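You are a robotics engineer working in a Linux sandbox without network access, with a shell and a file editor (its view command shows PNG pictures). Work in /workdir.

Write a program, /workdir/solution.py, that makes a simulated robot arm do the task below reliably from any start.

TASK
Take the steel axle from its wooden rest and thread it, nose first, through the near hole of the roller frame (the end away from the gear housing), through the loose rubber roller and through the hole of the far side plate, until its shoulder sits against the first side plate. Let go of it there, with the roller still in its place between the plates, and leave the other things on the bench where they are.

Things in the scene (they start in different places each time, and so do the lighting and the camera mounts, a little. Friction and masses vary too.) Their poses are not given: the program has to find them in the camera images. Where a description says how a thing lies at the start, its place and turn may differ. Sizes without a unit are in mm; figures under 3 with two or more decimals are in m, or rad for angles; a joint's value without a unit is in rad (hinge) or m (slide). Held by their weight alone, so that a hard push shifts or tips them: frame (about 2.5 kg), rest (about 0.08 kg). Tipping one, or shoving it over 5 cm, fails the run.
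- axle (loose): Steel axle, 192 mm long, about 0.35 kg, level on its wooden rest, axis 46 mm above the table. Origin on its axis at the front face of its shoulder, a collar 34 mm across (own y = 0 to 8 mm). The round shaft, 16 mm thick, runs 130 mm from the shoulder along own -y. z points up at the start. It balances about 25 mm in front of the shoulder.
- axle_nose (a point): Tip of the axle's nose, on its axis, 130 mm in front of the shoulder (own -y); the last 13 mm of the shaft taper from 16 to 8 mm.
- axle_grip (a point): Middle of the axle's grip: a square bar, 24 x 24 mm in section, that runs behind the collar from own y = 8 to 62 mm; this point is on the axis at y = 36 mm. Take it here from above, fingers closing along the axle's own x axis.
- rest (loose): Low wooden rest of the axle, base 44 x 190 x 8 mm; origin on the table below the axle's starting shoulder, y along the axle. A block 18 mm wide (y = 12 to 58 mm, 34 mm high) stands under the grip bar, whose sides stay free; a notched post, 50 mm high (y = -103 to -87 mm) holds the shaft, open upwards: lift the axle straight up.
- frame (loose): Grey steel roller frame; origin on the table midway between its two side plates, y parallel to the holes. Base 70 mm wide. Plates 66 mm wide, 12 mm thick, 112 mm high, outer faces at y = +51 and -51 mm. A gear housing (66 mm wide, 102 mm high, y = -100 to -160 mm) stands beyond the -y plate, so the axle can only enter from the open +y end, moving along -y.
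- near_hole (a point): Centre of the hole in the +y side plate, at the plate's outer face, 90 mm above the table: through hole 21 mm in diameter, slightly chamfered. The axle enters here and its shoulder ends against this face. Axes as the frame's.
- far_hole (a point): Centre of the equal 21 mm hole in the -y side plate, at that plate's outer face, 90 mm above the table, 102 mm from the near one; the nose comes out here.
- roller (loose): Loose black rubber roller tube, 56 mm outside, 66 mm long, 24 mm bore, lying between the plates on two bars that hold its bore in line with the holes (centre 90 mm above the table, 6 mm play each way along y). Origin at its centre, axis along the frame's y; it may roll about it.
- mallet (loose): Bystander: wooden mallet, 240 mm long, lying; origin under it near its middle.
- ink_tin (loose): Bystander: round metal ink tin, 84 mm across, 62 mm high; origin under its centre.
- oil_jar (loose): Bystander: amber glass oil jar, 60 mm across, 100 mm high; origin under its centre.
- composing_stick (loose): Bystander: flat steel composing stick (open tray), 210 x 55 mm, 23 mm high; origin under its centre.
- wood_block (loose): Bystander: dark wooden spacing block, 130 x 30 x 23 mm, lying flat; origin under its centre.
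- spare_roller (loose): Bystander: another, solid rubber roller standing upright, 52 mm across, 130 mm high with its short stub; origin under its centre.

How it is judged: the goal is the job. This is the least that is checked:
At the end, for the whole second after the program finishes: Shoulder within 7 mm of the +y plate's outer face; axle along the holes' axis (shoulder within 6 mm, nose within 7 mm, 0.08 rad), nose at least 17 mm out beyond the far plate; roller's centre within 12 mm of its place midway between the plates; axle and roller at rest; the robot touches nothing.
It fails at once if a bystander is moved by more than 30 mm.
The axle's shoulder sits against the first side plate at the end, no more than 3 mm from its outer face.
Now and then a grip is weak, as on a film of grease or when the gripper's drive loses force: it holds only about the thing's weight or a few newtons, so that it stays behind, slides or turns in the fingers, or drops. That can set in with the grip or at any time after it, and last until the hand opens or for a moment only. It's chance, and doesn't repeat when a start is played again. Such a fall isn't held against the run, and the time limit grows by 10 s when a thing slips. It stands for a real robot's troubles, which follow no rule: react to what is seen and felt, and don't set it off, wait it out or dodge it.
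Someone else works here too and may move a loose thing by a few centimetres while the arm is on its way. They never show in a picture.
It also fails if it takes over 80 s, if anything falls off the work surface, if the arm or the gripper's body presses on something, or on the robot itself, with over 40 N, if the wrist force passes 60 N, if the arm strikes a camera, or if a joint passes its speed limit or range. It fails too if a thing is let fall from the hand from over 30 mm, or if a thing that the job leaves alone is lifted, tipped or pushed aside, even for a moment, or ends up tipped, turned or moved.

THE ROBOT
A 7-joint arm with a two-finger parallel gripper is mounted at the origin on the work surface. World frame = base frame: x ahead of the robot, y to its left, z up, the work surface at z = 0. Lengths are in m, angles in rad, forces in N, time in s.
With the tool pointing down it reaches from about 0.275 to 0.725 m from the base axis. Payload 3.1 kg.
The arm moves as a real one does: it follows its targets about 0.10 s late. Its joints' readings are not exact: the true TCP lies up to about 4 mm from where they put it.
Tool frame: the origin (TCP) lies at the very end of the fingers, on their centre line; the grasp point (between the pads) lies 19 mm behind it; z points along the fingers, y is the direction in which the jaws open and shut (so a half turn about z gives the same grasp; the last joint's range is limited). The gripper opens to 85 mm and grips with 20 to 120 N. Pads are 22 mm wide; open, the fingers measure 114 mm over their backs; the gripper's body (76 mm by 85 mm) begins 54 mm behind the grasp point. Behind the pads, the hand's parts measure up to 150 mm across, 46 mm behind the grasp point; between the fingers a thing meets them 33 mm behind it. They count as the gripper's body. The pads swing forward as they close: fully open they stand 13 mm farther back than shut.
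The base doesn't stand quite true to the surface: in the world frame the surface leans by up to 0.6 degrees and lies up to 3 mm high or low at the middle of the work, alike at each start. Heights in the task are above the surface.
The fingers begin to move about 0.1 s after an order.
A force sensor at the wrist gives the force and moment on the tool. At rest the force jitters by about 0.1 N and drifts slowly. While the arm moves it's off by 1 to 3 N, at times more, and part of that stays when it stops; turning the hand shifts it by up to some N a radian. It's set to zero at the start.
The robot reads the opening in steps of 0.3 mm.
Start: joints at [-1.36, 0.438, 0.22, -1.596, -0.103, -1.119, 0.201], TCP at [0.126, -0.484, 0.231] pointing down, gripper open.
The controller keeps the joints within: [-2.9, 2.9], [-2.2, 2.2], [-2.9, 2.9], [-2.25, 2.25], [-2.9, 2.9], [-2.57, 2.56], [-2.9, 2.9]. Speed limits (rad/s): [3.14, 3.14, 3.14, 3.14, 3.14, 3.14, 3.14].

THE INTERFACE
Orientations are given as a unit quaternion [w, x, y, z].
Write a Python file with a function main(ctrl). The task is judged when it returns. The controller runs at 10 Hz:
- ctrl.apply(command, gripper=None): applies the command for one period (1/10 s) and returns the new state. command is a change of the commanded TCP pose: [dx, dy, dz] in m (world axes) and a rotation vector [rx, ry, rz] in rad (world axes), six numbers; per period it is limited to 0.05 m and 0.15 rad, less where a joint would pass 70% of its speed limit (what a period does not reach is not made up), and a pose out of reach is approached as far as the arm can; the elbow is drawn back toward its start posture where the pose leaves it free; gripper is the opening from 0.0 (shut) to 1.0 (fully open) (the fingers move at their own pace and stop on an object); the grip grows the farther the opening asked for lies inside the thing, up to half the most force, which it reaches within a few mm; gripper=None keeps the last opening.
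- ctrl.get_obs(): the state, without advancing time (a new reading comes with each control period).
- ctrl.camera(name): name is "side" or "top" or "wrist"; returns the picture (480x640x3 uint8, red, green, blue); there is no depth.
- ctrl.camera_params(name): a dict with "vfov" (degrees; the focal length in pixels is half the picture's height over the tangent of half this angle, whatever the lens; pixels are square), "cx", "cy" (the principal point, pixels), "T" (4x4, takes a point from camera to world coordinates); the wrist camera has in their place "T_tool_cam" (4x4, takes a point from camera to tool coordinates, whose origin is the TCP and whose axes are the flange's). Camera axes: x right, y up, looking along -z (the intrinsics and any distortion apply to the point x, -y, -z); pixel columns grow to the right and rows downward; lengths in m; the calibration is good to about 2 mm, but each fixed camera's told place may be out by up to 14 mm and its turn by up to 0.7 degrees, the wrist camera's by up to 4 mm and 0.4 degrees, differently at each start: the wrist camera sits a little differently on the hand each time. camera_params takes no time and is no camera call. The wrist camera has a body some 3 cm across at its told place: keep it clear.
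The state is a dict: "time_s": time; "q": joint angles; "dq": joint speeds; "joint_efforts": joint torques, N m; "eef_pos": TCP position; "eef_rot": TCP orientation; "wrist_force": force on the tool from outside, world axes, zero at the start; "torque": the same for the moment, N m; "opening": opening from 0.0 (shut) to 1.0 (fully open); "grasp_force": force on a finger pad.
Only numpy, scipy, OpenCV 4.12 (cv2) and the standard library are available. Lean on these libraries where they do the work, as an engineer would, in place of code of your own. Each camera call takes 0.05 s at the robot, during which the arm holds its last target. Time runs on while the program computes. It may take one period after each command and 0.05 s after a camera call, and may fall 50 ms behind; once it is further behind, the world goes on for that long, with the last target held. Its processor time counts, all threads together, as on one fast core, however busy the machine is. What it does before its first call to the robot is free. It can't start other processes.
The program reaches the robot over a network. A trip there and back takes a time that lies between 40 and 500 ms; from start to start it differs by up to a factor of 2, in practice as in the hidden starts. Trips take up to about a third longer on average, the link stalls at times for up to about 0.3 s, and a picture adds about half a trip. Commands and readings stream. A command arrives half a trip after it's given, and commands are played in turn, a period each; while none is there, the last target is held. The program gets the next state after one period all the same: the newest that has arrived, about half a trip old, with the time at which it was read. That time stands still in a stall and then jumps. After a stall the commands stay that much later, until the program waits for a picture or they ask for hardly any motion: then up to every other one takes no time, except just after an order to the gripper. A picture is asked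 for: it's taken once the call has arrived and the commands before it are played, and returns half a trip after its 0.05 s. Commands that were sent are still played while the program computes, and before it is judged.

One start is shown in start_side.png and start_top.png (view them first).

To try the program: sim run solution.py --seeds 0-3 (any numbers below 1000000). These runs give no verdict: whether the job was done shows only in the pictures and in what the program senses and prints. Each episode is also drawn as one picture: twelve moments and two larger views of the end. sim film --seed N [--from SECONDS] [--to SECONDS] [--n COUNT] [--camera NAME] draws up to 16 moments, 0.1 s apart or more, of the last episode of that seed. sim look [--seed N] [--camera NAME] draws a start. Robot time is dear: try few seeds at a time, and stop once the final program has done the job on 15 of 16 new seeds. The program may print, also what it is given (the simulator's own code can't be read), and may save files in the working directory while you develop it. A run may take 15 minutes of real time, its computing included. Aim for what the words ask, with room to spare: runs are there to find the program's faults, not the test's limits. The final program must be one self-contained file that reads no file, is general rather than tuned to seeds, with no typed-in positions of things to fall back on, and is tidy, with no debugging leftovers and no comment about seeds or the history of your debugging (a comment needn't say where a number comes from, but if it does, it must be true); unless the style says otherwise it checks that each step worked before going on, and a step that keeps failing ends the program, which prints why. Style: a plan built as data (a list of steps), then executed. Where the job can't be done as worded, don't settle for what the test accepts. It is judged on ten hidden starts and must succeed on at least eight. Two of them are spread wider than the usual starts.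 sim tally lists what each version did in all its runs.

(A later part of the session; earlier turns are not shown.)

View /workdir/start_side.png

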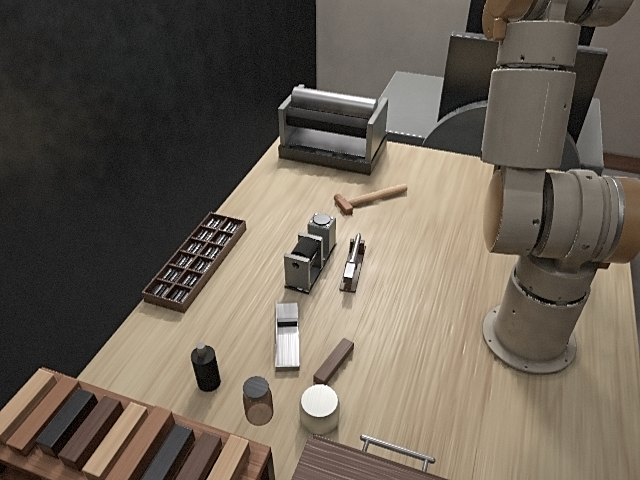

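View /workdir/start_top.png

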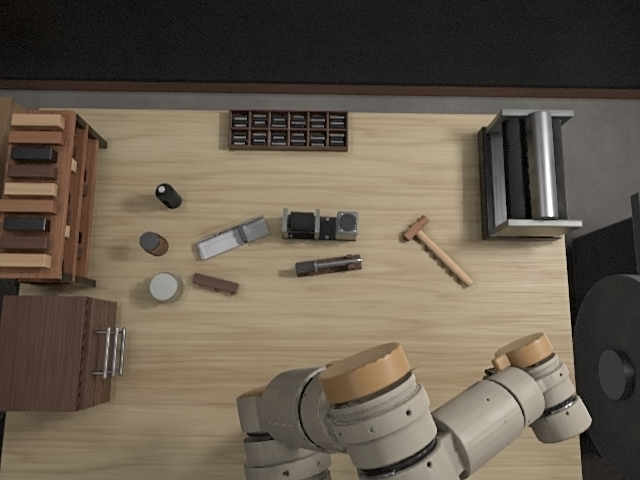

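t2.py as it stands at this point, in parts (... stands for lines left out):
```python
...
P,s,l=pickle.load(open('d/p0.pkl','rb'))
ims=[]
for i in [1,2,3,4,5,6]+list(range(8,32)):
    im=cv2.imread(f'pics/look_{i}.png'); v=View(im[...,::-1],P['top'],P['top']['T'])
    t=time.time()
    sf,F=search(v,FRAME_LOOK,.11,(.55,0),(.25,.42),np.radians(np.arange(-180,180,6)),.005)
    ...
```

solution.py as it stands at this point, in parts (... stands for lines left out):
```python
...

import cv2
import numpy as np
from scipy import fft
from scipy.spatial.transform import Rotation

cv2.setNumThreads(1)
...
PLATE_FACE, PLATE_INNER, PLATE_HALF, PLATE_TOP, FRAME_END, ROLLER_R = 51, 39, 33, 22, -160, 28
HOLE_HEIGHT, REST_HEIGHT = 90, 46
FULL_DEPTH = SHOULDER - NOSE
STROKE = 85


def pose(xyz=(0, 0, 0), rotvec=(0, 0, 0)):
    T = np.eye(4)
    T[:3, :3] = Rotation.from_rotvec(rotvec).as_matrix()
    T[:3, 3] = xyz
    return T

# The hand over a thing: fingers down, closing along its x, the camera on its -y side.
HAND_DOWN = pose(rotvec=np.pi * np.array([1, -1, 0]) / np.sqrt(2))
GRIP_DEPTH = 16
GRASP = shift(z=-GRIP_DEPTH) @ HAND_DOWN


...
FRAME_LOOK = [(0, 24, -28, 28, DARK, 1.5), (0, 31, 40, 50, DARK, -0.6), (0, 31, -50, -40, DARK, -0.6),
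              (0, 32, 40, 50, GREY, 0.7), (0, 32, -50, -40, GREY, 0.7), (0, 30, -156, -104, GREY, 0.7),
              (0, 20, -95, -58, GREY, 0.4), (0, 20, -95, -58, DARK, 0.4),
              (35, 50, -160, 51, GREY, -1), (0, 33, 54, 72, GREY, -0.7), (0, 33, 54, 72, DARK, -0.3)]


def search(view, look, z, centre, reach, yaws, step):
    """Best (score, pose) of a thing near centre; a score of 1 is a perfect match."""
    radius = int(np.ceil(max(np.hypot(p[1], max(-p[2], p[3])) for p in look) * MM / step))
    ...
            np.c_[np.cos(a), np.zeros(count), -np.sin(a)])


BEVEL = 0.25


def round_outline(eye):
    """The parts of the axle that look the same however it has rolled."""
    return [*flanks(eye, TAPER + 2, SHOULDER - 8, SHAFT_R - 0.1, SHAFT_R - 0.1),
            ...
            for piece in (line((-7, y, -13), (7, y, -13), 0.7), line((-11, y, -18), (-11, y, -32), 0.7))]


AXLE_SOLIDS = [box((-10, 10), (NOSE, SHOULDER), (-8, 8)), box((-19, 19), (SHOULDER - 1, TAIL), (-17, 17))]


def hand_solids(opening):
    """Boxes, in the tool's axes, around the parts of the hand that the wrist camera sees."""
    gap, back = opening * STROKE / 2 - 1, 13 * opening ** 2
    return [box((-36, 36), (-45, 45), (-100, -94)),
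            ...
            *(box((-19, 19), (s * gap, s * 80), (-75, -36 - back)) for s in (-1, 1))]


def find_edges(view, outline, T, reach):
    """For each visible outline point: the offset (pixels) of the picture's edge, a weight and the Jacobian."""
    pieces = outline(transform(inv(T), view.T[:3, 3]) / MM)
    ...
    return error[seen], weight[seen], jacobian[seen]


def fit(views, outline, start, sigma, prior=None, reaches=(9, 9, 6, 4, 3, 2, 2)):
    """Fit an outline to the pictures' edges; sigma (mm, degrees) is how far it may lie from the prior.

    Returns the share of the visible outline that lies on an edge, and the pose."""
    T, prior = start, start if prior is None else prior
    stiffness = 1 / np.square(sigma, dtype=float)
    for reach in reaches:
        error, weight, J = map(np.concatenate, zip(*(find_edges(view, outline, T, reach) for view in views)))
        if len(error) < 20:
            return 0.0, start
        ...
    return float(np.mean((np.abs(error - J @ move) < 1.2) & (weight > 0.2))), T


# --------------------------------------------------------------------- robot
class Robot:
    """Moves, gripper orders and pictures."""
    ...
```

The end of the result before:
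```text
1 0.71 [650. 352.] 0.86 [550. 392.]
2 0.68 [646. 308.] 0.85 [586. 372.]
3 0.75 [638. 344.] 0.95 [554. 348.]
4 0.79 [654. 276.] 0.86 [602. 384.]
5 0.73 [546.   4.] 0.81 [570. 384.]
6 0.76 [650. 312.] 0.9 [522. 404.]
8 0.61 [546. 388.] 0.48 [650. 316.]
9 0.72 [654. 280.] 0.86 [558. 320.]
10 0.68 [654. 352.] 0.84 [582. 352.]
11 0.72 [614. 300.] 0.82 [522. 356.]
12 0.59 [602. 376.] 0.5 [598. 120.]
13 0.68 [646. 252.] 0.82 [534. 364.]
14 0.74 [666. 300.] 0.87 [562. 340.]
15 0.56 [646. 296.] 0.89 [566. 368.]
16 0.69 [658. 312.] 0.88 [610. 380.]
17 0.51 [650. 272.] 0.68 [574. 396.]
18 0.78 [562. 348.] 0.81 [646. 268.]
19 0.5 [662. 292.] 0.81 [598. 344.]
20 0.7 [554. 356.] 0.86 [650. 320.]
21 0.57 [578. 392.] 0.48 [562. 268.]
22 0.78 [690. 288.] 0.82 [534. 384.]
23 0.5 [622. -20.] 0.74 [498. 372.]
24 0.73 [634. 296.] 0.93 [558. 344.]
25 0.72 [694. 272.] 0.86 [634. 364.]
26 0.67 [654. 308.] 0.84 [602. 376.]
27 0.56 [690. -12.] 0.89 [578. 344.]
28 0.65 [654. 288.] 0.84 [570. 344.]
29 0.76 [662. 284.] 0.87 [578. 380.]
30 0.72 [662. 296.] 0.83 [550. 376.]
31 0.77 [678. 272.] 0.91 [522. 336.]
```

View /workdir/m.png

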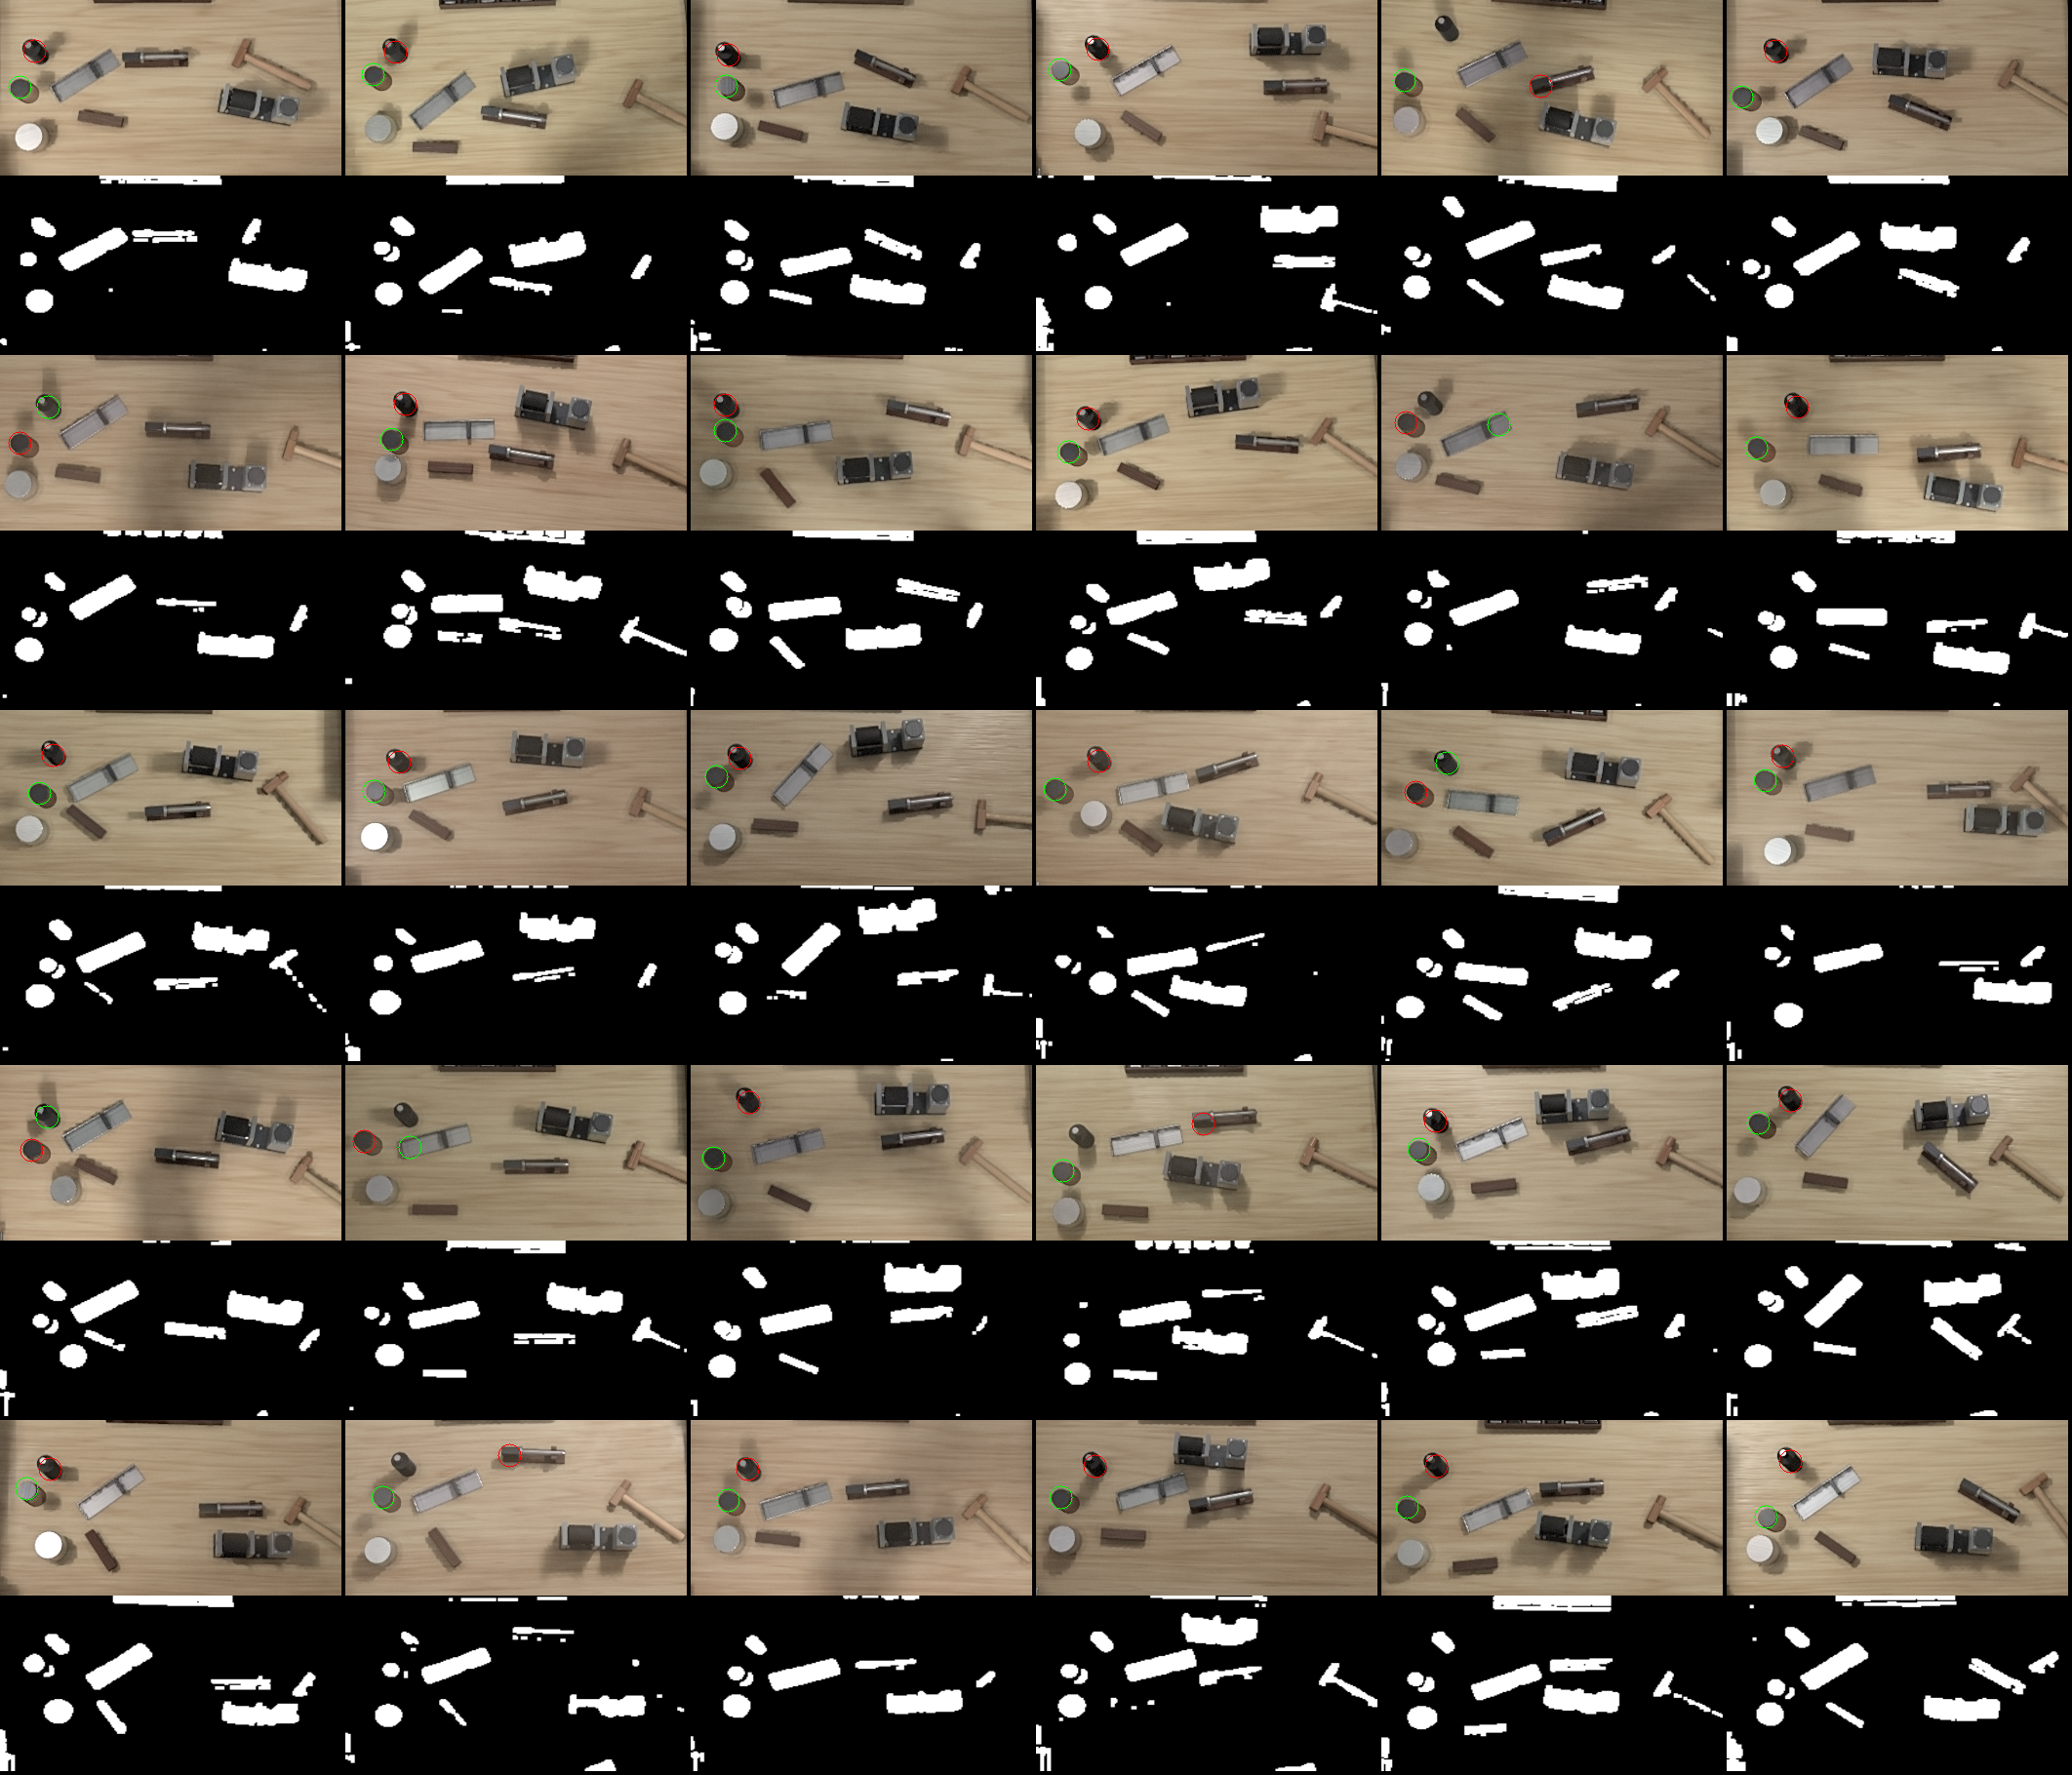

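```bash
cd /workdir; python3 - <<'E'
s=open('solution.py').read()
s=s.replace("GRIP_DEPTH = 16\n","GRIP_DEPTH = 14\n")
s=s.replace("from scipy import fft\n","from scipy import fft, ndimage\n")
s=s.replace('''(0, 33, 54, 72, DARK, -0.3)]
''','''(0, 33, 54, 72, DARK, -0.3)]
STICK_LOOK = [(0, 24, -100, 100, GREY, 1), (0, 24, -100, 100, DARK, -0.5), (32, 45, -100, 100, GREY, -1),
              (0, 24, 110, 125, GREY, -0.2), (0, 24, -125, -110, GREY, -0.2)]
''')
s=s.replace('''BEVEL = 0.25


def round_outline''','''def round_outline''').replace("STROKE = 85\n","BEVEL = 0.25\nSTROKE = 85\n")
s=s.replace('''(-17, 17))]

''','''(-17, 17))]
FRAME_SOLIDS = [box((-34, 34), (PLATE_INNER - 1, PLATE_FACE + 1), (0, PLATE_TOP + 1)),
                box((-34, 34), (-PLATE_FACE - 1, PLATE_INNER), (0, PLATE_TOP + 1))]

''',1)
a=s.index('# --------------------------------------------------------------------- robot')
s=s[:a]+'''def best_fit(view, outline, starts, sigma, **options):
    return max((fit(view, outline, start, sigma, **options) for start in starts), key=lambda found: found[0])


# ----------------------------------------------------------------- free room
class Bench:
    """Where there is room, on a grid: distances (mm) to anything at all, and to the tall bystanders."""
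    STEP = 0.004

    def __init__(self, view, frame, axle):
        self.grid, _ = view.plan_view(WORK_CENTRE, np.add(WORK_REACH, 0.1), 0.02, self.STEP)
        rgb = view.sample(view.rgb, view.project(self.grid))
        light = rgb.sum(-1) + 10
        tint = rgb / light[..., None]
        around = cv2.medianBlur((light / 3.1).astype(np.uint8), 45) * 3.1
        taken = (np.linalg.norm(tint - np.median(tint, (0, 1)), axis=-1) > 0.022) | (light < 0.72 * around)
        taken = ndimage.binary_opening(ndimage.binary_closing(taken), np.ones((3, 3)))
        _, stick = search(view, STICK_LOOK, 0.02, WORK_CENTRE, WORK_REACH, yaws_about(0, 90, 5), 0.006)
        known = (self.covered(stick, 42, -120, 120) | self.covered(axle, 40, NOSE - 20, TAIL + 20)
                 | self.covered(frame, 70, FRAME_END - 30, PLATE_FACE + 20))
        tall = ndimage.binary_opening(taken & ~known, cv2.getStructuringElement(cv2.MORPH_ELLIPSE, (11, 11)))
        self.to_any, self.to_tall = (ndimage.distance_transform_edt(~m) * self.STEP / MM for m in (taken, tall))

    def covered(self, T, half, y0, y1):
        x, y, _ = np.moveaxis(transform(inv(T), self.grid) / MM, -1, 0)
        return (np.abs(x) < half) & (y > y0) & (y < y1)

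    def room(self, distances, points):
        cells = (points - self.grid[0, 0, :2]) / self.STEP
        return ndimage.map_coordinates(distances, [cells[..., 1], cells[..., 0]], order=1)


def room_to_frame(frame, points):
    """Distance (mm) from points in the plane to the frame's footprint."""
    x, y = np.moveaxis((points - frame[:2, 3]) @ frame[:2, :2] / MM, -1, 0)
    return np.hypot(np.maximum(np.abs(x) - 35, 0), np.maximum(np.maximum(y - PLATE_FACE, FRAME_END - y), 0))


def plane_pose(T):
    return np.array([T[0, 3], T[1, 3], yaw_of(T)])


def placed(poses, discs):
    """The centres of discs (x, y, radius in mm) at each of many plane poses (x, y, yaw)."""
    c, s = np.cos(poses[..., 2:]), np.sin(poses[..., 2:])
    x, y = discs[:, 0] * MM, discs[:, 1] * MM
    return np.stack([poses[..., :1] + c * x - s * y, poses[..., 1:2] + s * x + c * y], -1)


# The axle and the fingers around it, as discs.
AXLE_DISCS = np.array([(0, y, 8) for y in range(NOSE + 6, SHOULDER, 20)] + [(0, -32, 17), (0, 14, 17)])
HELD_DISCS = np.vstack([AXLE_DISCS, [(-24, 0, 18), (0, 0, 18), (24, 0, 18)]])


def low_route(bench, frame, start, end):
    """A via pose (x, y, yaw) that takes the held axle round the frame at hole height, or None."""
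    vias = np.array([plane_pose(end @ shift(x, y) @ pose(rotvec=(0, 0, np.radians(turn))))
                     for x, y, turn in product(range(-120, 121, 30), (-60, -30, 0, 20), range(-30, 31, 15))])
    vias = np.vstack([(plane_pose(start) + plane_pose(end)) / 2, vias[np.hypot(*vias[:, :2].T) < ARM_REACH]])
    paths = np.concatenate([np.linspace(plane_pose(start), vias, 20, axis=1),
                            np.linspace(vias, plane_pose(end), 20, axis=1)], 1)
    points = placed(paths, HELD_DISCS)
    room = (np.minimum(room_to_frame(frame, points), bench.room(bench.to_tall, points)) - HELD_DISCS[:, 2]).min(-1)
    legs = np.linalg.norm(np.diff(points, axis=1), axis=-1).max(-1) / MM
    cost = (legs * (1 + 10 * np.exp(-room[:, 1:] / 12))).sum(1)
    cost[room.min(1) < STAND_OFF - 7] = np.inf
    return vias[cost.argmin()] if np.isfinite(cost.min()) else None


def free_spot(bench, frame, start, span, dragging):
    """The plane pose nearby where the axle is best laid down.

    span (mm) is the level distance from grip to nose; a dragging nose must not be drawn through anything."""
    tip = np.array([(0, -span, 0)])
    nose = placed(plane_pose(start), tip)[0]
    moves = np.array(list(product(*[range(-140, 141, 20)] * 2, range(-75, 76, 15))), float)
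    ends = np.c_[nose + moves[:, :2] * MM, yaw_of(start) + np.radians(moves[:, 2])]
    sweep = np.linspace([*nose, yaw_of(start)], ends, 12, axis=1)
    hands = np.concatenate([placed(sweep, -tip)[..., 0, :], sweep[..., 2:]], -1)
    spots = np.c_[placed(ends, np.array([(0, -NOSE, 0)]))[:, 0], ends[:, 2]]

    def crowding(room, wanted):
        return (np.maximum(wanted - room, 0) ** 2).reshape(len(ends), -1).max(1)

    lying, moving = placed(spots, HELD_DISCS), placed(hands, HELD_DISCS * [1, span / -NOSE, 1])
    radius = np.hypot(*spots[:, :2].T)
    cost = (crowding(bench.room(bench.to_any, lying) - HELD_DISCS[:, 2], 22)
            + crowding(room_to_frame(frame, spots[:, None, :2]), 95)
            + crowding(room_to_frame(frame, lying) - HELD_DISCS[:, 2], 15)
            + 4 * crowding(np.minimum(room_to_frame(frame, moving), bench.room(bench.to_tall, moving))[:, 1:]
                           - HELD_DISCS[:, 2], 12)
            + 0.5 * np.hypot(*moves[:, :2].T) + 0.6 * np.abs(moves[:, 2])
            + 1e5 * ((radius > ARM_REACH - 0.02) | (radius < 0.33)))
    if dragging:
        trail = bench.room(bench.to_any, sweep[..., :2])
        cost += 8 * crowding(trail, np.minimum(trail[:, :1], 18))
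        cost += 8 * np.hypot(*moves[:, :2].T) * (trail < 4).mean(1)
    return spots[cost.argmin()]


'''+s[a:]
s=s.replace("def fit(views, outline","def fit(view, outline").replace("to the pictures' edges","to the picture's edges")
s=s.replace("map(np.concatenate, zip(*(find_edges(view, outline, T, reach) for view in views)))","find_edges(view, outline, T, reach)")
s=s.replace("STROKE = 85\n",'''STROKE = 85
# The part of the bench that is searched, and the arm's reach (m).
WORK_CENTRE, WORK_REACH, ARM_REACH = (0.55, 0.0), (0.25, 0.42), 0.72
# The nose waits this far before the plate; above this height the fingertips clear everything.
STAND_OFF, SAFE_HEIGHT = 15, 150
''')
s+='''

# ----------------------------------------------------------------------- job
class Failed(Exception):
    """A step did not do what it should."""


class Slipped(Failed):
    """The axle has moved in the fingers, or left them."""


def require(condition, why, kind=Failed):
    if not condition:
        raise kind(why)


GOOD_FIT = 0.6
FINE = (5, 4, 3, 2, 2)
OPEN_GAP = 50
# An axle that lies on the bench rests on its collar and the end of its shaft.
LYING_PITCH = np.arctan2(COLLAR_R - SHAFT_R, SHOULDER - TAPER)
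LYING_HEIGHT = COLLAR_R - SHOULDER * np.sin(LYING_PITCH)


def pitched(T, angle):
    """T with its nose turned down by an angle."""
    return T @ pose(rotvec=(angle, 0, 0))


def pitch_of(T):
    return np.arcsin(T[2, 1])


def upright(T):
    """T without its roll about its own y axis."""
    return pitched(level(T, T[2, 3] / MM), pitch_of(T))


class Job:
    """What is known of the scene, the steps of the plan and their remedies."""

    def __init__(self, ctrl):
        self.robot = Robot(ctrl)
        self.home = self.robot.aim
        self.bench = None
        self.frame = None
        self.frame_from_top = None  # the frame as the top camera last saw it
        self.axle = None  # where the axle lies, or lay when it was grasped
        self.disturbed = False  # whether it may lie elsewhere than on its rest
        self.held = None  # its pose in the tool's axes while it is in the hand
        self.empty_load = None  # the wrist's readings before it was grasped

    def say(self, text):
        print(f"{self.robot.state['time_s']:5.1f} s  {text}")

    # ---- what is known
    def holding(self):
        return self.held is not None

    def axle_now(self):
        return self.robot.aim @ self.held if self.holding() else self.axle

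    def depth(self, axle):
        """How far (mm) the nose is past the near plate's outer face."""
        return PLATE_FACE - offset(self.frame, axle @ shift(y=NOSE))[1]

    def threaded(self):
        """Whether the shaft passes through the near hole."""
        axle = self.axle_now()
        x, _, z = offset(self.frame, axle @ shift(y=NOSE + self.depth(axle)))[:3]
        return 5 < self.depth(axle) < FULL_DEPTH + 10 and np.hypot(x, z) < 10

    def in_line(self, depth):
        """The axle's pose on the holes' axis, with its nose at a depth."""
        return self.frame @ shift(y=PLATE_FACE - NOSE - depth)

    def bench_height(self):
        return self.frame[2, 3] / MM - HOLE_HEIGHT

    def load(self):
        """The force along the fingers and the moment that tips the nose down."""
        R = self.robot.tool[:3, :3]
        return np.array([R[:, 2] @ self.robot.force, -R[:, 1] @ self.robot.state["torque"]])

    def contact(self, limit):
        """A test for a force that differs from the present one by more than a limit."""
        start = self.robot.force
        return lambda: np.linalg.norm(self.robot.force - start) > limit

    def weight_lost(self):
        """A test for the axle no longer hanging on the fingers as it does now."""
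        start, recent = self.load(), []

        def test():
            recent.append(start - self.load())
            force, moment = np.median(recent[-3:], axis=0)
            return len(recent) >= 3 and force > 0.5 and moment > 0.11
        return test

    # ---- looking
    def travel(self, target):
        """Take the hand to a pose, by way of the safe height."""
        robot = self.robot
        target = target.copy()
        target[:2, 3] *= min(1, ARM_REACH / np.hypot(*target[:2, 3]))
        climb = min(SAFE_HEIGHT, target[2, 3] / MM) - robot.aim[2, 3] / MM
        if climb > 10:
            robot.move(shift(z=climb) @ robot.aim, 200)
        robot.move(target, 200 if self.holding() else 400)

    def look_from(self, thing, y, height):
        self.travel(level(thing, height) @ shift(y=y) @ HAND_DOWN)
        self.robot.settle()
        view = self.robot.wrist_view()
        if self.holding():
            view.hide(self.robot.tool @ self.held, AXLE_SOLIDS)
        return view

    def find_frame_from_top(self, view, near):
        return search(view, FRAME_LOOK, near[2, 3], near[:3, 3], (0.07, 0.07), yaws_about(yaw_of(near), 18, 1.5), 0.0025)

    def slip_seen(self, view=None):
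        """How the axle has moved in the fingers: (slide in mm, droop in degrees), or None if it is out of sight."""
        robot = self.robot
        if robot.gap < BAR_HALF:
            return None
        view, seat = view or robot.wrist_view(), robot.tool @ self.held
        sigma = (0.2, 3, 0.5, 3, 0.05, 0.1)
        quality, axle = best_fit(view, round_outline, [seat @ shift(y=y) for y in (0, 4, 8, 12, 16)], sigma, reaches=FINE)
        _, slide, _, droop, _, _ = offset(seat, axle)
        return (slide, droop) if quality > GOOD_FIT else None

    def check_seat(self):
        slip = self.slip_seen()
        require(slip is not None, "the axle is no longer in its seat in the fingers", Slipped)
        require(abs(slip[0]) < 2.5 and abs(slip[1]) < 1.8, "the axle slid %.1f mm and drooped %.1f deg" % slip, Slipped)

    def move_axle(self, target, speed):
        """Carry the axle to a pose, stopping to look whenever its weight seems to be gone."""
        for _ in range(3):
            if self.robot.move(target @ inv(self.held), speed, stop=self.weight_lost()):
                return
            self.robot.settle()
            self.check_seat()
        self.robot.move(target @ inv(self.held), speed)

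    # ---- steps
    def calibrate(self):
        """Correct the wrist camera's told place by where it sees the open pads."""
        robot = self.robot
        view = View(robot.picture("wrist"), robot.params["wrist"], robot.mount)
        starts = [shift(x, y) for x, y in product((-2.5, 0, 2.5), repeat=2)]
        quality, error = best_fit(view, pad_outline, starts, (3, 3, 3, 0.01, 0.01, 0.01))
        require(quality > GOOD_FIT and np.linalg.norm(error[:3, 3]) < 10 * MM, "the pads are not seen")
        robot.mount = inv(error) @ robot.mount

    def survey(self):
        """Find the frame, the axle and the free room with the top camera."""
        view = self.robot.top_view()
        yaws = yaws_about(0, 180, 5)
        score, frame = search(view, FRAME_LOOK, (HOLE_HEIGHT + PLATE_TOP) * MM, WORK_CENTRE, WORK_REACH, yaws, 0.005)
        require(score > 0.45, "the frame is not seen from above")
        _, self.frame_from_top = self.find_frame_from_top(view, frame)
        self.frame = level(self.frame_from_top, HOLE_HEIGHT)
        score, self.axle = search(view, AXLE_LOOK, REST_HEIGHT * MM, WORK_CENTRE, WORK_REACH, yaws, 0.004)
        self.bench = Bench(view, self.frame, self.axle)
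        if self.disturbed and self.axle_in_frame(self.look_from(self.frame, 90, 200)):
            return
        require(score > 0.35, "the axle is not seen from above")

    def measure_frame(self):
        sigma = (10, 10, 5, 0.05, 0.05, 5)
        view = self.look_from(self.frame, *((20, SAFE_HEIGHT + 15) if self.holding() else (-15, 230)))
        _, rough = search(view, FRAME_LOOK, (HOLE_HEIGHT + PLATE_TOP) * MM, self.frame[:3, 3], (0.07, 0.07),
                          yaws_about(yaw_of(self.frame), 24, 2), 0.0025)
        starts = [level(rough, HOLE_HEIGHT) @ shift(x, y) for x, y in product((-2, 2), (-5, 0, 5))]
        quality, self.frame = best_fit(view, frame_outline, starts, sigma)
        require(quality > GOOD_FIT, "the frame's outline is not found")
        quality, frame = fit(self.look_from(self.frame, 40, SAFE_HEIGHT), frame_outline, self.frame, sigma)
        require(quality > GOOD_FIT and np.abs(offset(self.frame, frame)).max() < 4, "two views of the frame disagree")
        self.frame = level(frame, frame[2, 3] / MM)

    def axle_in_frame(self, view):
        """Look for the axle hanging in the near hole; if it is there, note its pose."""
        hole = self.frame @ shift(y=PLATE_FACE, z=-2.5)
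        starts = [pitched(hole, -np.radians(sag)) @ shift(y=-NOSE - depth)
                  for depth in range(FULL_DEPTH, 20, -6) for sag in ((0,) if depth > 106 else (3, 9, 15))]
        view.hide(self.frame, FRAME_SOLIDS)
        sigma = (3, 5, 1.5, 2, 10, 2)
        _, axle = best_fit(view, axle_outline, starts, sigma, reaches=(7, 3))
        quality, axle = fit(view, axle_outline, axle, sigma, reaches=FINE)
        if quality > GOOD_FIT:
            self.axle = upright(axle)
        return quality > GOOD_FIT

    def measure_axle(self):
        if self.threaded():
            require(self.axle_in_frame(self.look_from(self.frame, 110, 170)), "the axle is not found in the frame")
            return
        view = self.look_from(self.axle, -60, 240 if self.disturbed else 200)
        bench, fits = self.bench_height(), []
        lies = [(REST_HEIGHT, 0, [0])] + self.disturbed * [(LYING_HEIGHT, LYING_PITCH, np.radians([-30, 0, 30]))]
        for height, pitch, rolls in lies:
            _, rough = search(view, AXLE_LOOK, (bench + height + 3) * MM, self.axle[:3, 3], (0.08, 0.08),
                              yaws_about(yaw_of(self.axle), 60 if self.disturbed else 30, 2), 0.0025)
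            starts = [pitched(level(rough, bench + height), pitch) @ pose((0, y * MM, 0), (0, roll, 0))
                      for y in (-10, -5, 0, 5) for roll in rolls]
            sigma = (10, 10, 5, 0.05, 15 if pitch else 0.1, 5)
            fits.append((*best_fit(view, axle_outline, starts, sigma), sigma))
        quality, axle, sigma = max(fits, key=lambda found: found[0])
        if self.disturbed and quality < 0.8:  # it may lean on something
            sigma = (10, 10, 10, 5, 15, 5)
            starts = [pitched(axle @ shift(z=z), np.radians(p)) for z in (0, 12) for p in (-14, -7, 0, 7)]
            quality, axle = best_fit(view, axle_outline, starts, sigma)
        require(quality > GOOD_FIT, "the axle's outline is not found")
        self.axle = upright(axle)
        self.robot.move(shift(z=55) @ self.axle @ GRASP, gap=OPEN_GAP) if self.room_for_hand() else None
        self.robot.settle()
        quality, near = fit(self.robot.wrist_view(), axle_outline, axle, sigma, reaches=(7, *FINE))
        require(quality > GOOD_FIT and np.abs(offset(axle, near)[:3]).max() < 5, "two views of the axle disagree")
        self.axle = upright(near)

    def room_for_hand(self):
        return True

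    def grasp(self):
        robot, target = self.robot, self.axle @ GRASP
        if self.threaded():
            robot.move(shift(z=55) @ target, gap=OPEN_GAP)
            robot.settle()
        touch = self.contact(6)
        robot.move(target @ shift(z=-12), 70, stop=touch) and robot.move(target, 25, stop=touch) and robot.settle(touch)
        if touch():
            short = offset(target, robot.tool)[2]
            robot.move(robot.tool @ shift(z=-2.5))
            require(short > -6, "the fingers meet something above the axle")
            robot.settle()
        self.empty_load = self.load()
        robot.wait(5, gap=0)
        robot.settle()
        require(2 * BAR_HALF - 3 < robot.gap < 2 * COLLAR_R + 2, "the fingers did not close on the grip bar")
        # The pads centre the axle and set its heading; its height and pitch stay as they were.
        _, y, z, pitch, _, _ = offset(robot.tool @ inv(GRASP), self.axle)
        start = pitched(robot.tool @ inv(GRASP) @ shift(y=y, z=z), np.radians(pitch))
        view = robot.wrist_view()
        if self.threaded():
            view.hide(self.frame, FRAME_SOLIDS)
        quality, axle = fit(view, round_outline, start, (0.2, 1, 0.05, 0.02, 0.05, 0.3), reaches=FINE)
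        require(quality > GOOD_FIT, "the axle is not where it should be between the fingers")
        self.held = inv(robot.tool) @ axle

    def lift(self):
        """Raise the axle a little, see that it comes along, then bring it to the height of the holes."""
        self.move_axle(shift(z=14) @ self.axle_now(), 50)
        self.robot.settle()
        self.check_seat()
        self.move_axle(level(self.axle_now(), self.frame[2, 3] / MM), 120)

    def carry(self):
        """Bring the nose before the near hole: low, where a slip does least harm, unless there is no room."""
        start, end = self.axle_now(), self.in_line(-STAND_OFF)
        low = start[2, 3] < end[2, 3] + 20 * MM
        via = low_route(self.bench, self.frame, start, end) if low else None
        if via is None:
            route = [level(T, SAFE_HEIGHT + GRIP_DEPTH) for T in (start, end)]
        else:
            route = [pose((*via[:2], end[2, 3]), (0, 0, via[2]))]
        for target in (*route, end):
            self.move_axle(target, 180)
        self.robot.settle()
        self.check_seat()

    def confirm_frame(self):
        """See with the top camera that nobody has moved the frame since it was measured."""
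        before = self.frame_from_top
        score, now = self.find_frame_from_top(self.robot.top_view(), before)
        moved = offset(before, now)
        if score > 0.5 and (np.hypot(*moved[:2]) > 7 or abs(moved[5]) > 4):
            self.frame_from_top = now
            raise Failed("the frame has been moved")

    def push(self, stages, limit):
        """Push the axle along the holes' axis through (depth, speed) stages, yielding to side forces.

        Returns False if the force against it passes the limit."""
        robot = self.robot
        depth = self.depth(self.axle_now())
        for end, speed in stages:
            while depth < end:
                depth = min(depth + speed * PERIOD, end)
                robot.send(self.in_line(depth) @ inv(self.held))
                side, against, up = self.frame[:3, :3].T @ (robot.force - self.free_force)
                if against > limit or np.hypot(side, up) > 12:
                    return False
                # The holes may take the axle's weight, so a small upward force means nothing.
                excess = np.array([side - np.clip(side, -1.5, 1.5), up - np.clip(up, -1.5, 3.5)])
                give = np.clip(0.08 * excess, -0.3, 0.3)
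                self.frame = self.frame @ shift(x=give[0], z=give[1])
        return True

    def enter(self):
        """Put the nose through the near hole and on into the roller."""
        robot = self.robot
        robot.move(self.in_line(-3) @ inv(self.held), 50)
        robot.wait(2)
        self.free_force = robot.force
        lost = self.weight_lost()
        passed = self.push([(16, 11)], 4)
        require(passed, "the nose meets the plate")
        require(self.push([(34, 18), (84, 30)], 6), "the axle jams in the roller")

    def realign(self):
        """With the near plate now in the picture, correct the line before the nose reaches the far hole."""
        robot = self.robot
        robot.wait(3)
        view = robot.wrist_view()
        quality, frame = fit(view, frame_outline, self.frame, (3, 3, 3, 0.05, 0.05, 0.3), reaches=(14, 9, *FINE))
        view.hide(frame, FRAME_SOLIDS)
        slip = self.slip_seen(view)
        require(slip is not None, "the axle is no longer in its seat in the fingers", Slipped)
        require(quality > GOOD_FIT, "the near plate is not where it should be")
        self.say(f"realign {quality:.2f} {offset(self.frame, frame).round(2)} slip {np.round(slip,2)}")
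        self.frame = level(frame, frame[2, 3] / MM)

    def seat(self):
        """Go on through the far hole until the shoulder meets the plate."""
        require(self.push([(106, 13), (FULL_DEPTH - 5, 22)], 6), "the axle jams at the far hole")
        self.push([(FULL_DEPTH + 8, 5)], 3)

    def release(self):
        robot = self.robot
        self.axle, self.held = self.axle_now(), None
        robot.wait(5, gap=OPEN_GAP)
        robot.settle()
        require(robot.gap > OPEN_GAP - 5, "the fingers did not open")

    def inspect(self):
        """See from above that the shoulder sits against the plate and the roller is in its place."""
        view = self.look_from(self.frame, 40, 170)
        quality, frame = fit(view, frame_outline, self.frame, (5, 5, 3, 0.05, 0.05, 2))
        require(quality > GOOD_FIT, "the plates and the roller are not seen as they should be")
        self.frame = frame
        view.hide(frame, FRAME_SOLIDS)
        starts = [self.in_line(FULL_DEPTH - gap) @ shift(z=-2.5) for gap in range(0, 25, 4)]
        quality, axle = best_fit(view, axle_outline, starts, (2, 5, 0.1, 0.05, 15, 1), reaches=FINE)
        require(quality > GOOD_FIT, "the axle is not seen in the frame")
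        self.axle, gap = upright(axle), FULL_DEPTH - self.depth(axle)
        require(gap < 1.5, f"the shoulder stands {gap:.1f} mm from the plate")
        self.say(f"the shoulder is {gap:.1f} mm from the plate {quality:.2f}")

    # ---- remedies
    def let_go(self):
        """Open the hand on an axle that something else supports, and rise clear of it."""
        self.axle, self.held, self.disturbed = self.axle_now(), None, True
        self.robot.wait(7, gap=OPEN_GAP)
        self.robot.move(shift(z=40) @ self.robot.aim, 100)

    def put_back(self):
        """Lower the axle to where it was taken from."""
        self.robot.move(self.axle @ inv(self.held), 50, stop=self.contact(12))
        self.robot.wait(2)
        self.let_go()

    def lay_down(self):
        """Lay a slipped axle on a free piece of the bench, letting it pivot on its nose."""
        robot, axle = self.robot, self.axle_now()
        if robot.gap > BAR_HALF:
            bench, length = self.bench_height(), -NOSE
            height = axle[2, 3] / MM
            span = np.sqrt(max(length ** 2 - (height - bench - 4) ** 2, 50 ** 2))
            dragging = self.load()[1] - self.empty_load[1] < 0.12
            x, y, yaw = free_spot(self.bench, self.frame, axle, span if dragging else length, dragging)
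            spot = pose((x, y, (bench + LYING_HEIGHT) * MM), (0, 0, yaw))
            robot.move(level(spot, height) @ shift(y=span - length if dragging else 0) @ inv(self.held), 120)
            robot.settle()
            touch, down = self.contact(14), pitched(spot, LYING_PITCH)
            for share in (0.5, 0.85, 1):
                above = height + share * (down[2, 3] / MM - height)
                reach = np.sqrt(max(length ** 2 - (above - bench - 4) ** 2, 50 ** 2)) if dragging else length
                target = pitched(level(spot, above) @ shift(y=reach - length), share * LYING_PITCH)
                if not robot.move(target @ inv(self.held), 70 if share < 1 else 25, stop=touch):
                    robot.move(robot.tool)
                    break
            robot.wait(3)
        self.let_go()

    def withdraw(self):
        """Draw the axle back out of the frame."""
        self.robot.move(self.in_line(-STAND_OFF) @ inv(self.held), 70)
        self.robot.settle()
        self.check_seat()

    def stand_back(self):
        """Take the arm out of the top camera's way."""
        self.travel(self.home)
        self.robot.settle()


# ---------------------------------------------------------------------- plan
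# When a step fails: (remedy, the step to go on from). A slip is handled apart from other failures.
Step = namedtuple("Step", "name action unless on_failure on_slip", defaults=(None, None, None))
LAY_DOWN = (Job.lay_down, "measure axle")
REMEASURE = (Job.withdraw, "measure frame")
MAX_FAILURES = 3

PLAN = [
    Step("calibrate", Job.calibrate, on_failure=(None, "calibrate")),
    Step("survey", Job.survey, on_failure=(Job.stand_back, "survey")),
    Step("measure frame", Job.measure_frame, on_failure=(None, "measure frame")),
    Step("measure axle", Job.measure_axle, Job.holding, on_failure=(Job.stand_back, "survey")),
    Step("grasp", Job.grasp, Job.holding, on_failure=(Job.let_go, "measure axle")),
    Step("lift", Job.lift, lambda job: job.threaded() or job.axle_now()[2, 3] > 0.12, on_slip=(Job.put_back, "measure axle")),
    Step("carry", Job.carry, Job.threaded, on_slip=LAY_DOWN),
    Step("confirm frame", Job.confirm_frame, Job.threaded, on_failure=(None, "measure frame")),
    Step("enter", Job.enter, Job.threaded, on_failure=REMEASURE, on_slip=LAY_DOWN),
    Step("realign", Job.realign, on_failure=REMEASURE, on_slip=LAY_DOWN),
    Step("seat", Job.seat, on_failure=REMEASURE),
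    Step("release", Job.release, on_failure=(None, "release")),
    Step("inspect", Job.inspect, on_failure=(None, "measure axle")),
]


def execute(job, plan):
    names, failures, at = [step.name for step in plan], Counter(), 0
    while at < len(plan):
        step = plan[at]
        at += 1
        if step.unless and step.unless(job):
            continue
        try:
            step.action(job)
            job.say(f"{step.name}: done")
        except Failed as failure:
            job.say(f"{step.name}: {failure}")
            failures[step.name] += 1
            if failures[step.name] >= MAX_FAILURES:
                job.say(f"giving up: '{step.name}' keeps failing")
                return
            remedy, resume = step.on_slip if isinstance(failure, Slipped) else step.on_failure
            try:
                if remedy:
                    remedy(job)
            except Slipped as slip:
                job.say(str(slip))
                remedy, resume = LAY_DOWN
                remedy(job)
            at = names.index(resume)


def main(ctrl):
    execute(Job(ctrl), PLAN)
'''
open('solution.py','w').write(s)
E
cat > t7.py <<'E'
from dbg import *
import time
P=load('ee6f4')['P']
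ims=[]
for i in [1,2,3,4,5,6]+list(range(8,32)):
    im=cv2.imread(f'pics/look_{i}.png'); v=View(im[...,::-1],P['top'],P['top']['T'])
    sf,F=search(v,FRAME_LOOK,.11,(.55,0),(.25,.42),yaws_about(0,180,5),.005)
    sa,A=search(v,AXLE_LOOK,.046,(.55,0),(.25,.42),yaws_about(0,180,5),.004)
    t=time.time(); B=Bench(v,F,A); t1=time.time()
    end=F@shift(y=51+166+15); via=low_route(B,F,A,end); t2=time.time()
    sp=free_spot(B,F,end,142,True); t3=time.time()
    m=np.zeros((*B.to_any.shape,3),'u1'); m[B.to_any==0]=120; m[B.to_tall==0]=(0,0,255); m[room_to_frame(F,B.grid[...,:2])==0]=(255,255,255)
    m=cv2.resize(m,None,fx=2,fy=2,interpolation=0)
    def dr(p,c):
        for q,d in zip(placed(np.array(p),HELD_DISCS),HELD_DISCS): cv2.circle(m,tuple(((q-B.grid[0,0,:2])/.002).astype(int)),int(d[2]/2),c,1)
    dr(plane_pose(A),(0,255,0)); dr(plane_pose(end),(0,255,255)); dr(sp,(255,0,255))
    if via is not None: dr(via,(255,255,0))
    print(i,via,'%.2f %.2f %.2f'%(t1-t,t2-t1,t3-t2))
    ims.append(np.ascontiguousarray(m.transpose(1,0,2)[::-1,::-1])[30:310,20:440])
mosaic(ims,cols=5)
E
python3 t7.py
```

View /workdir/m.png

```text
1 [ 0.54  0.03 -0.17] 0.05 0.02 0.20
2 [ 0.5   0.2  -0.09] 0.05 0.02 0.05
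3 [ 0.59  0.21 -0.17] 0.05 0.02 0.05
4 [ 0.59  0.05 -0.  ] 0.05 0.01 0.05
5 [ 0.57  0.18 -0.26] 0.05 0.02 0.05
6 [ 0.56  0.25 -0.09] 0.05 0.01 0.05
8 [ 0.53  0.12 -0.09] 0.05 0.02 0.05
9 [ 0.66  0.18 -0.26] 0.05 0.01 0.05
10 [0.54 0.25 0.09] 0.05 0.02 0.05
11 [0.53 0.22 0.09] 0.05 0.01 0.05
12 [ 0.57  0.14 -0.17] 0.05 0.02 0.05
13 [ 0.52  0.08 -0.17] 0.05 0.02 0.07
14 [ 0.64  0.14 -0.17] 0.05 0.01 0.06
15 [ 0.62  0.19 -0.09] 0.05 0.01 0.05
16 [0.6  0.19 0.09] 0.05 0.01 0.05
17 None 0.05 0.02 0.05
18 [ 0.59  0.14 -0.17] 0.05 0.01 0.05
19 [ 0.56 -0.02 -0.09] 0.05 0.02 0.05
20 [ 0.62  0.04 -0.26] 0.05 0.01 0.05
21 [ 0.59  0.12 -0.17] 0.05 0.01 0.05
22 [ 0.61  0.13 -0.  ] 0.05 0.01 0.05
23 [ 0.6   0.26 -0.17] 0.05 0.02 0.06
24 [ 0.56  0.2  -0.  ] 0.05 0.01 0.05
25 [0.54 0.11 0.09] 0.05 0.02 0.05
26 [ 0.53  0.05 -0.  ] 0.05 0.02 0.05
27 [ 0.49  0.05 -0.  ] 0.05 0.02 0.05
28 [ 0.53  0.13 -0.  ] 0.05 0.02 0.05
29 None 0.05 0.01 0.06
30 [ 0.59  0.2  -0.17] 0.05 0.02 0.07
31 [ 0.57  0.11 -0.09] 0.05 0.02 0.05
```

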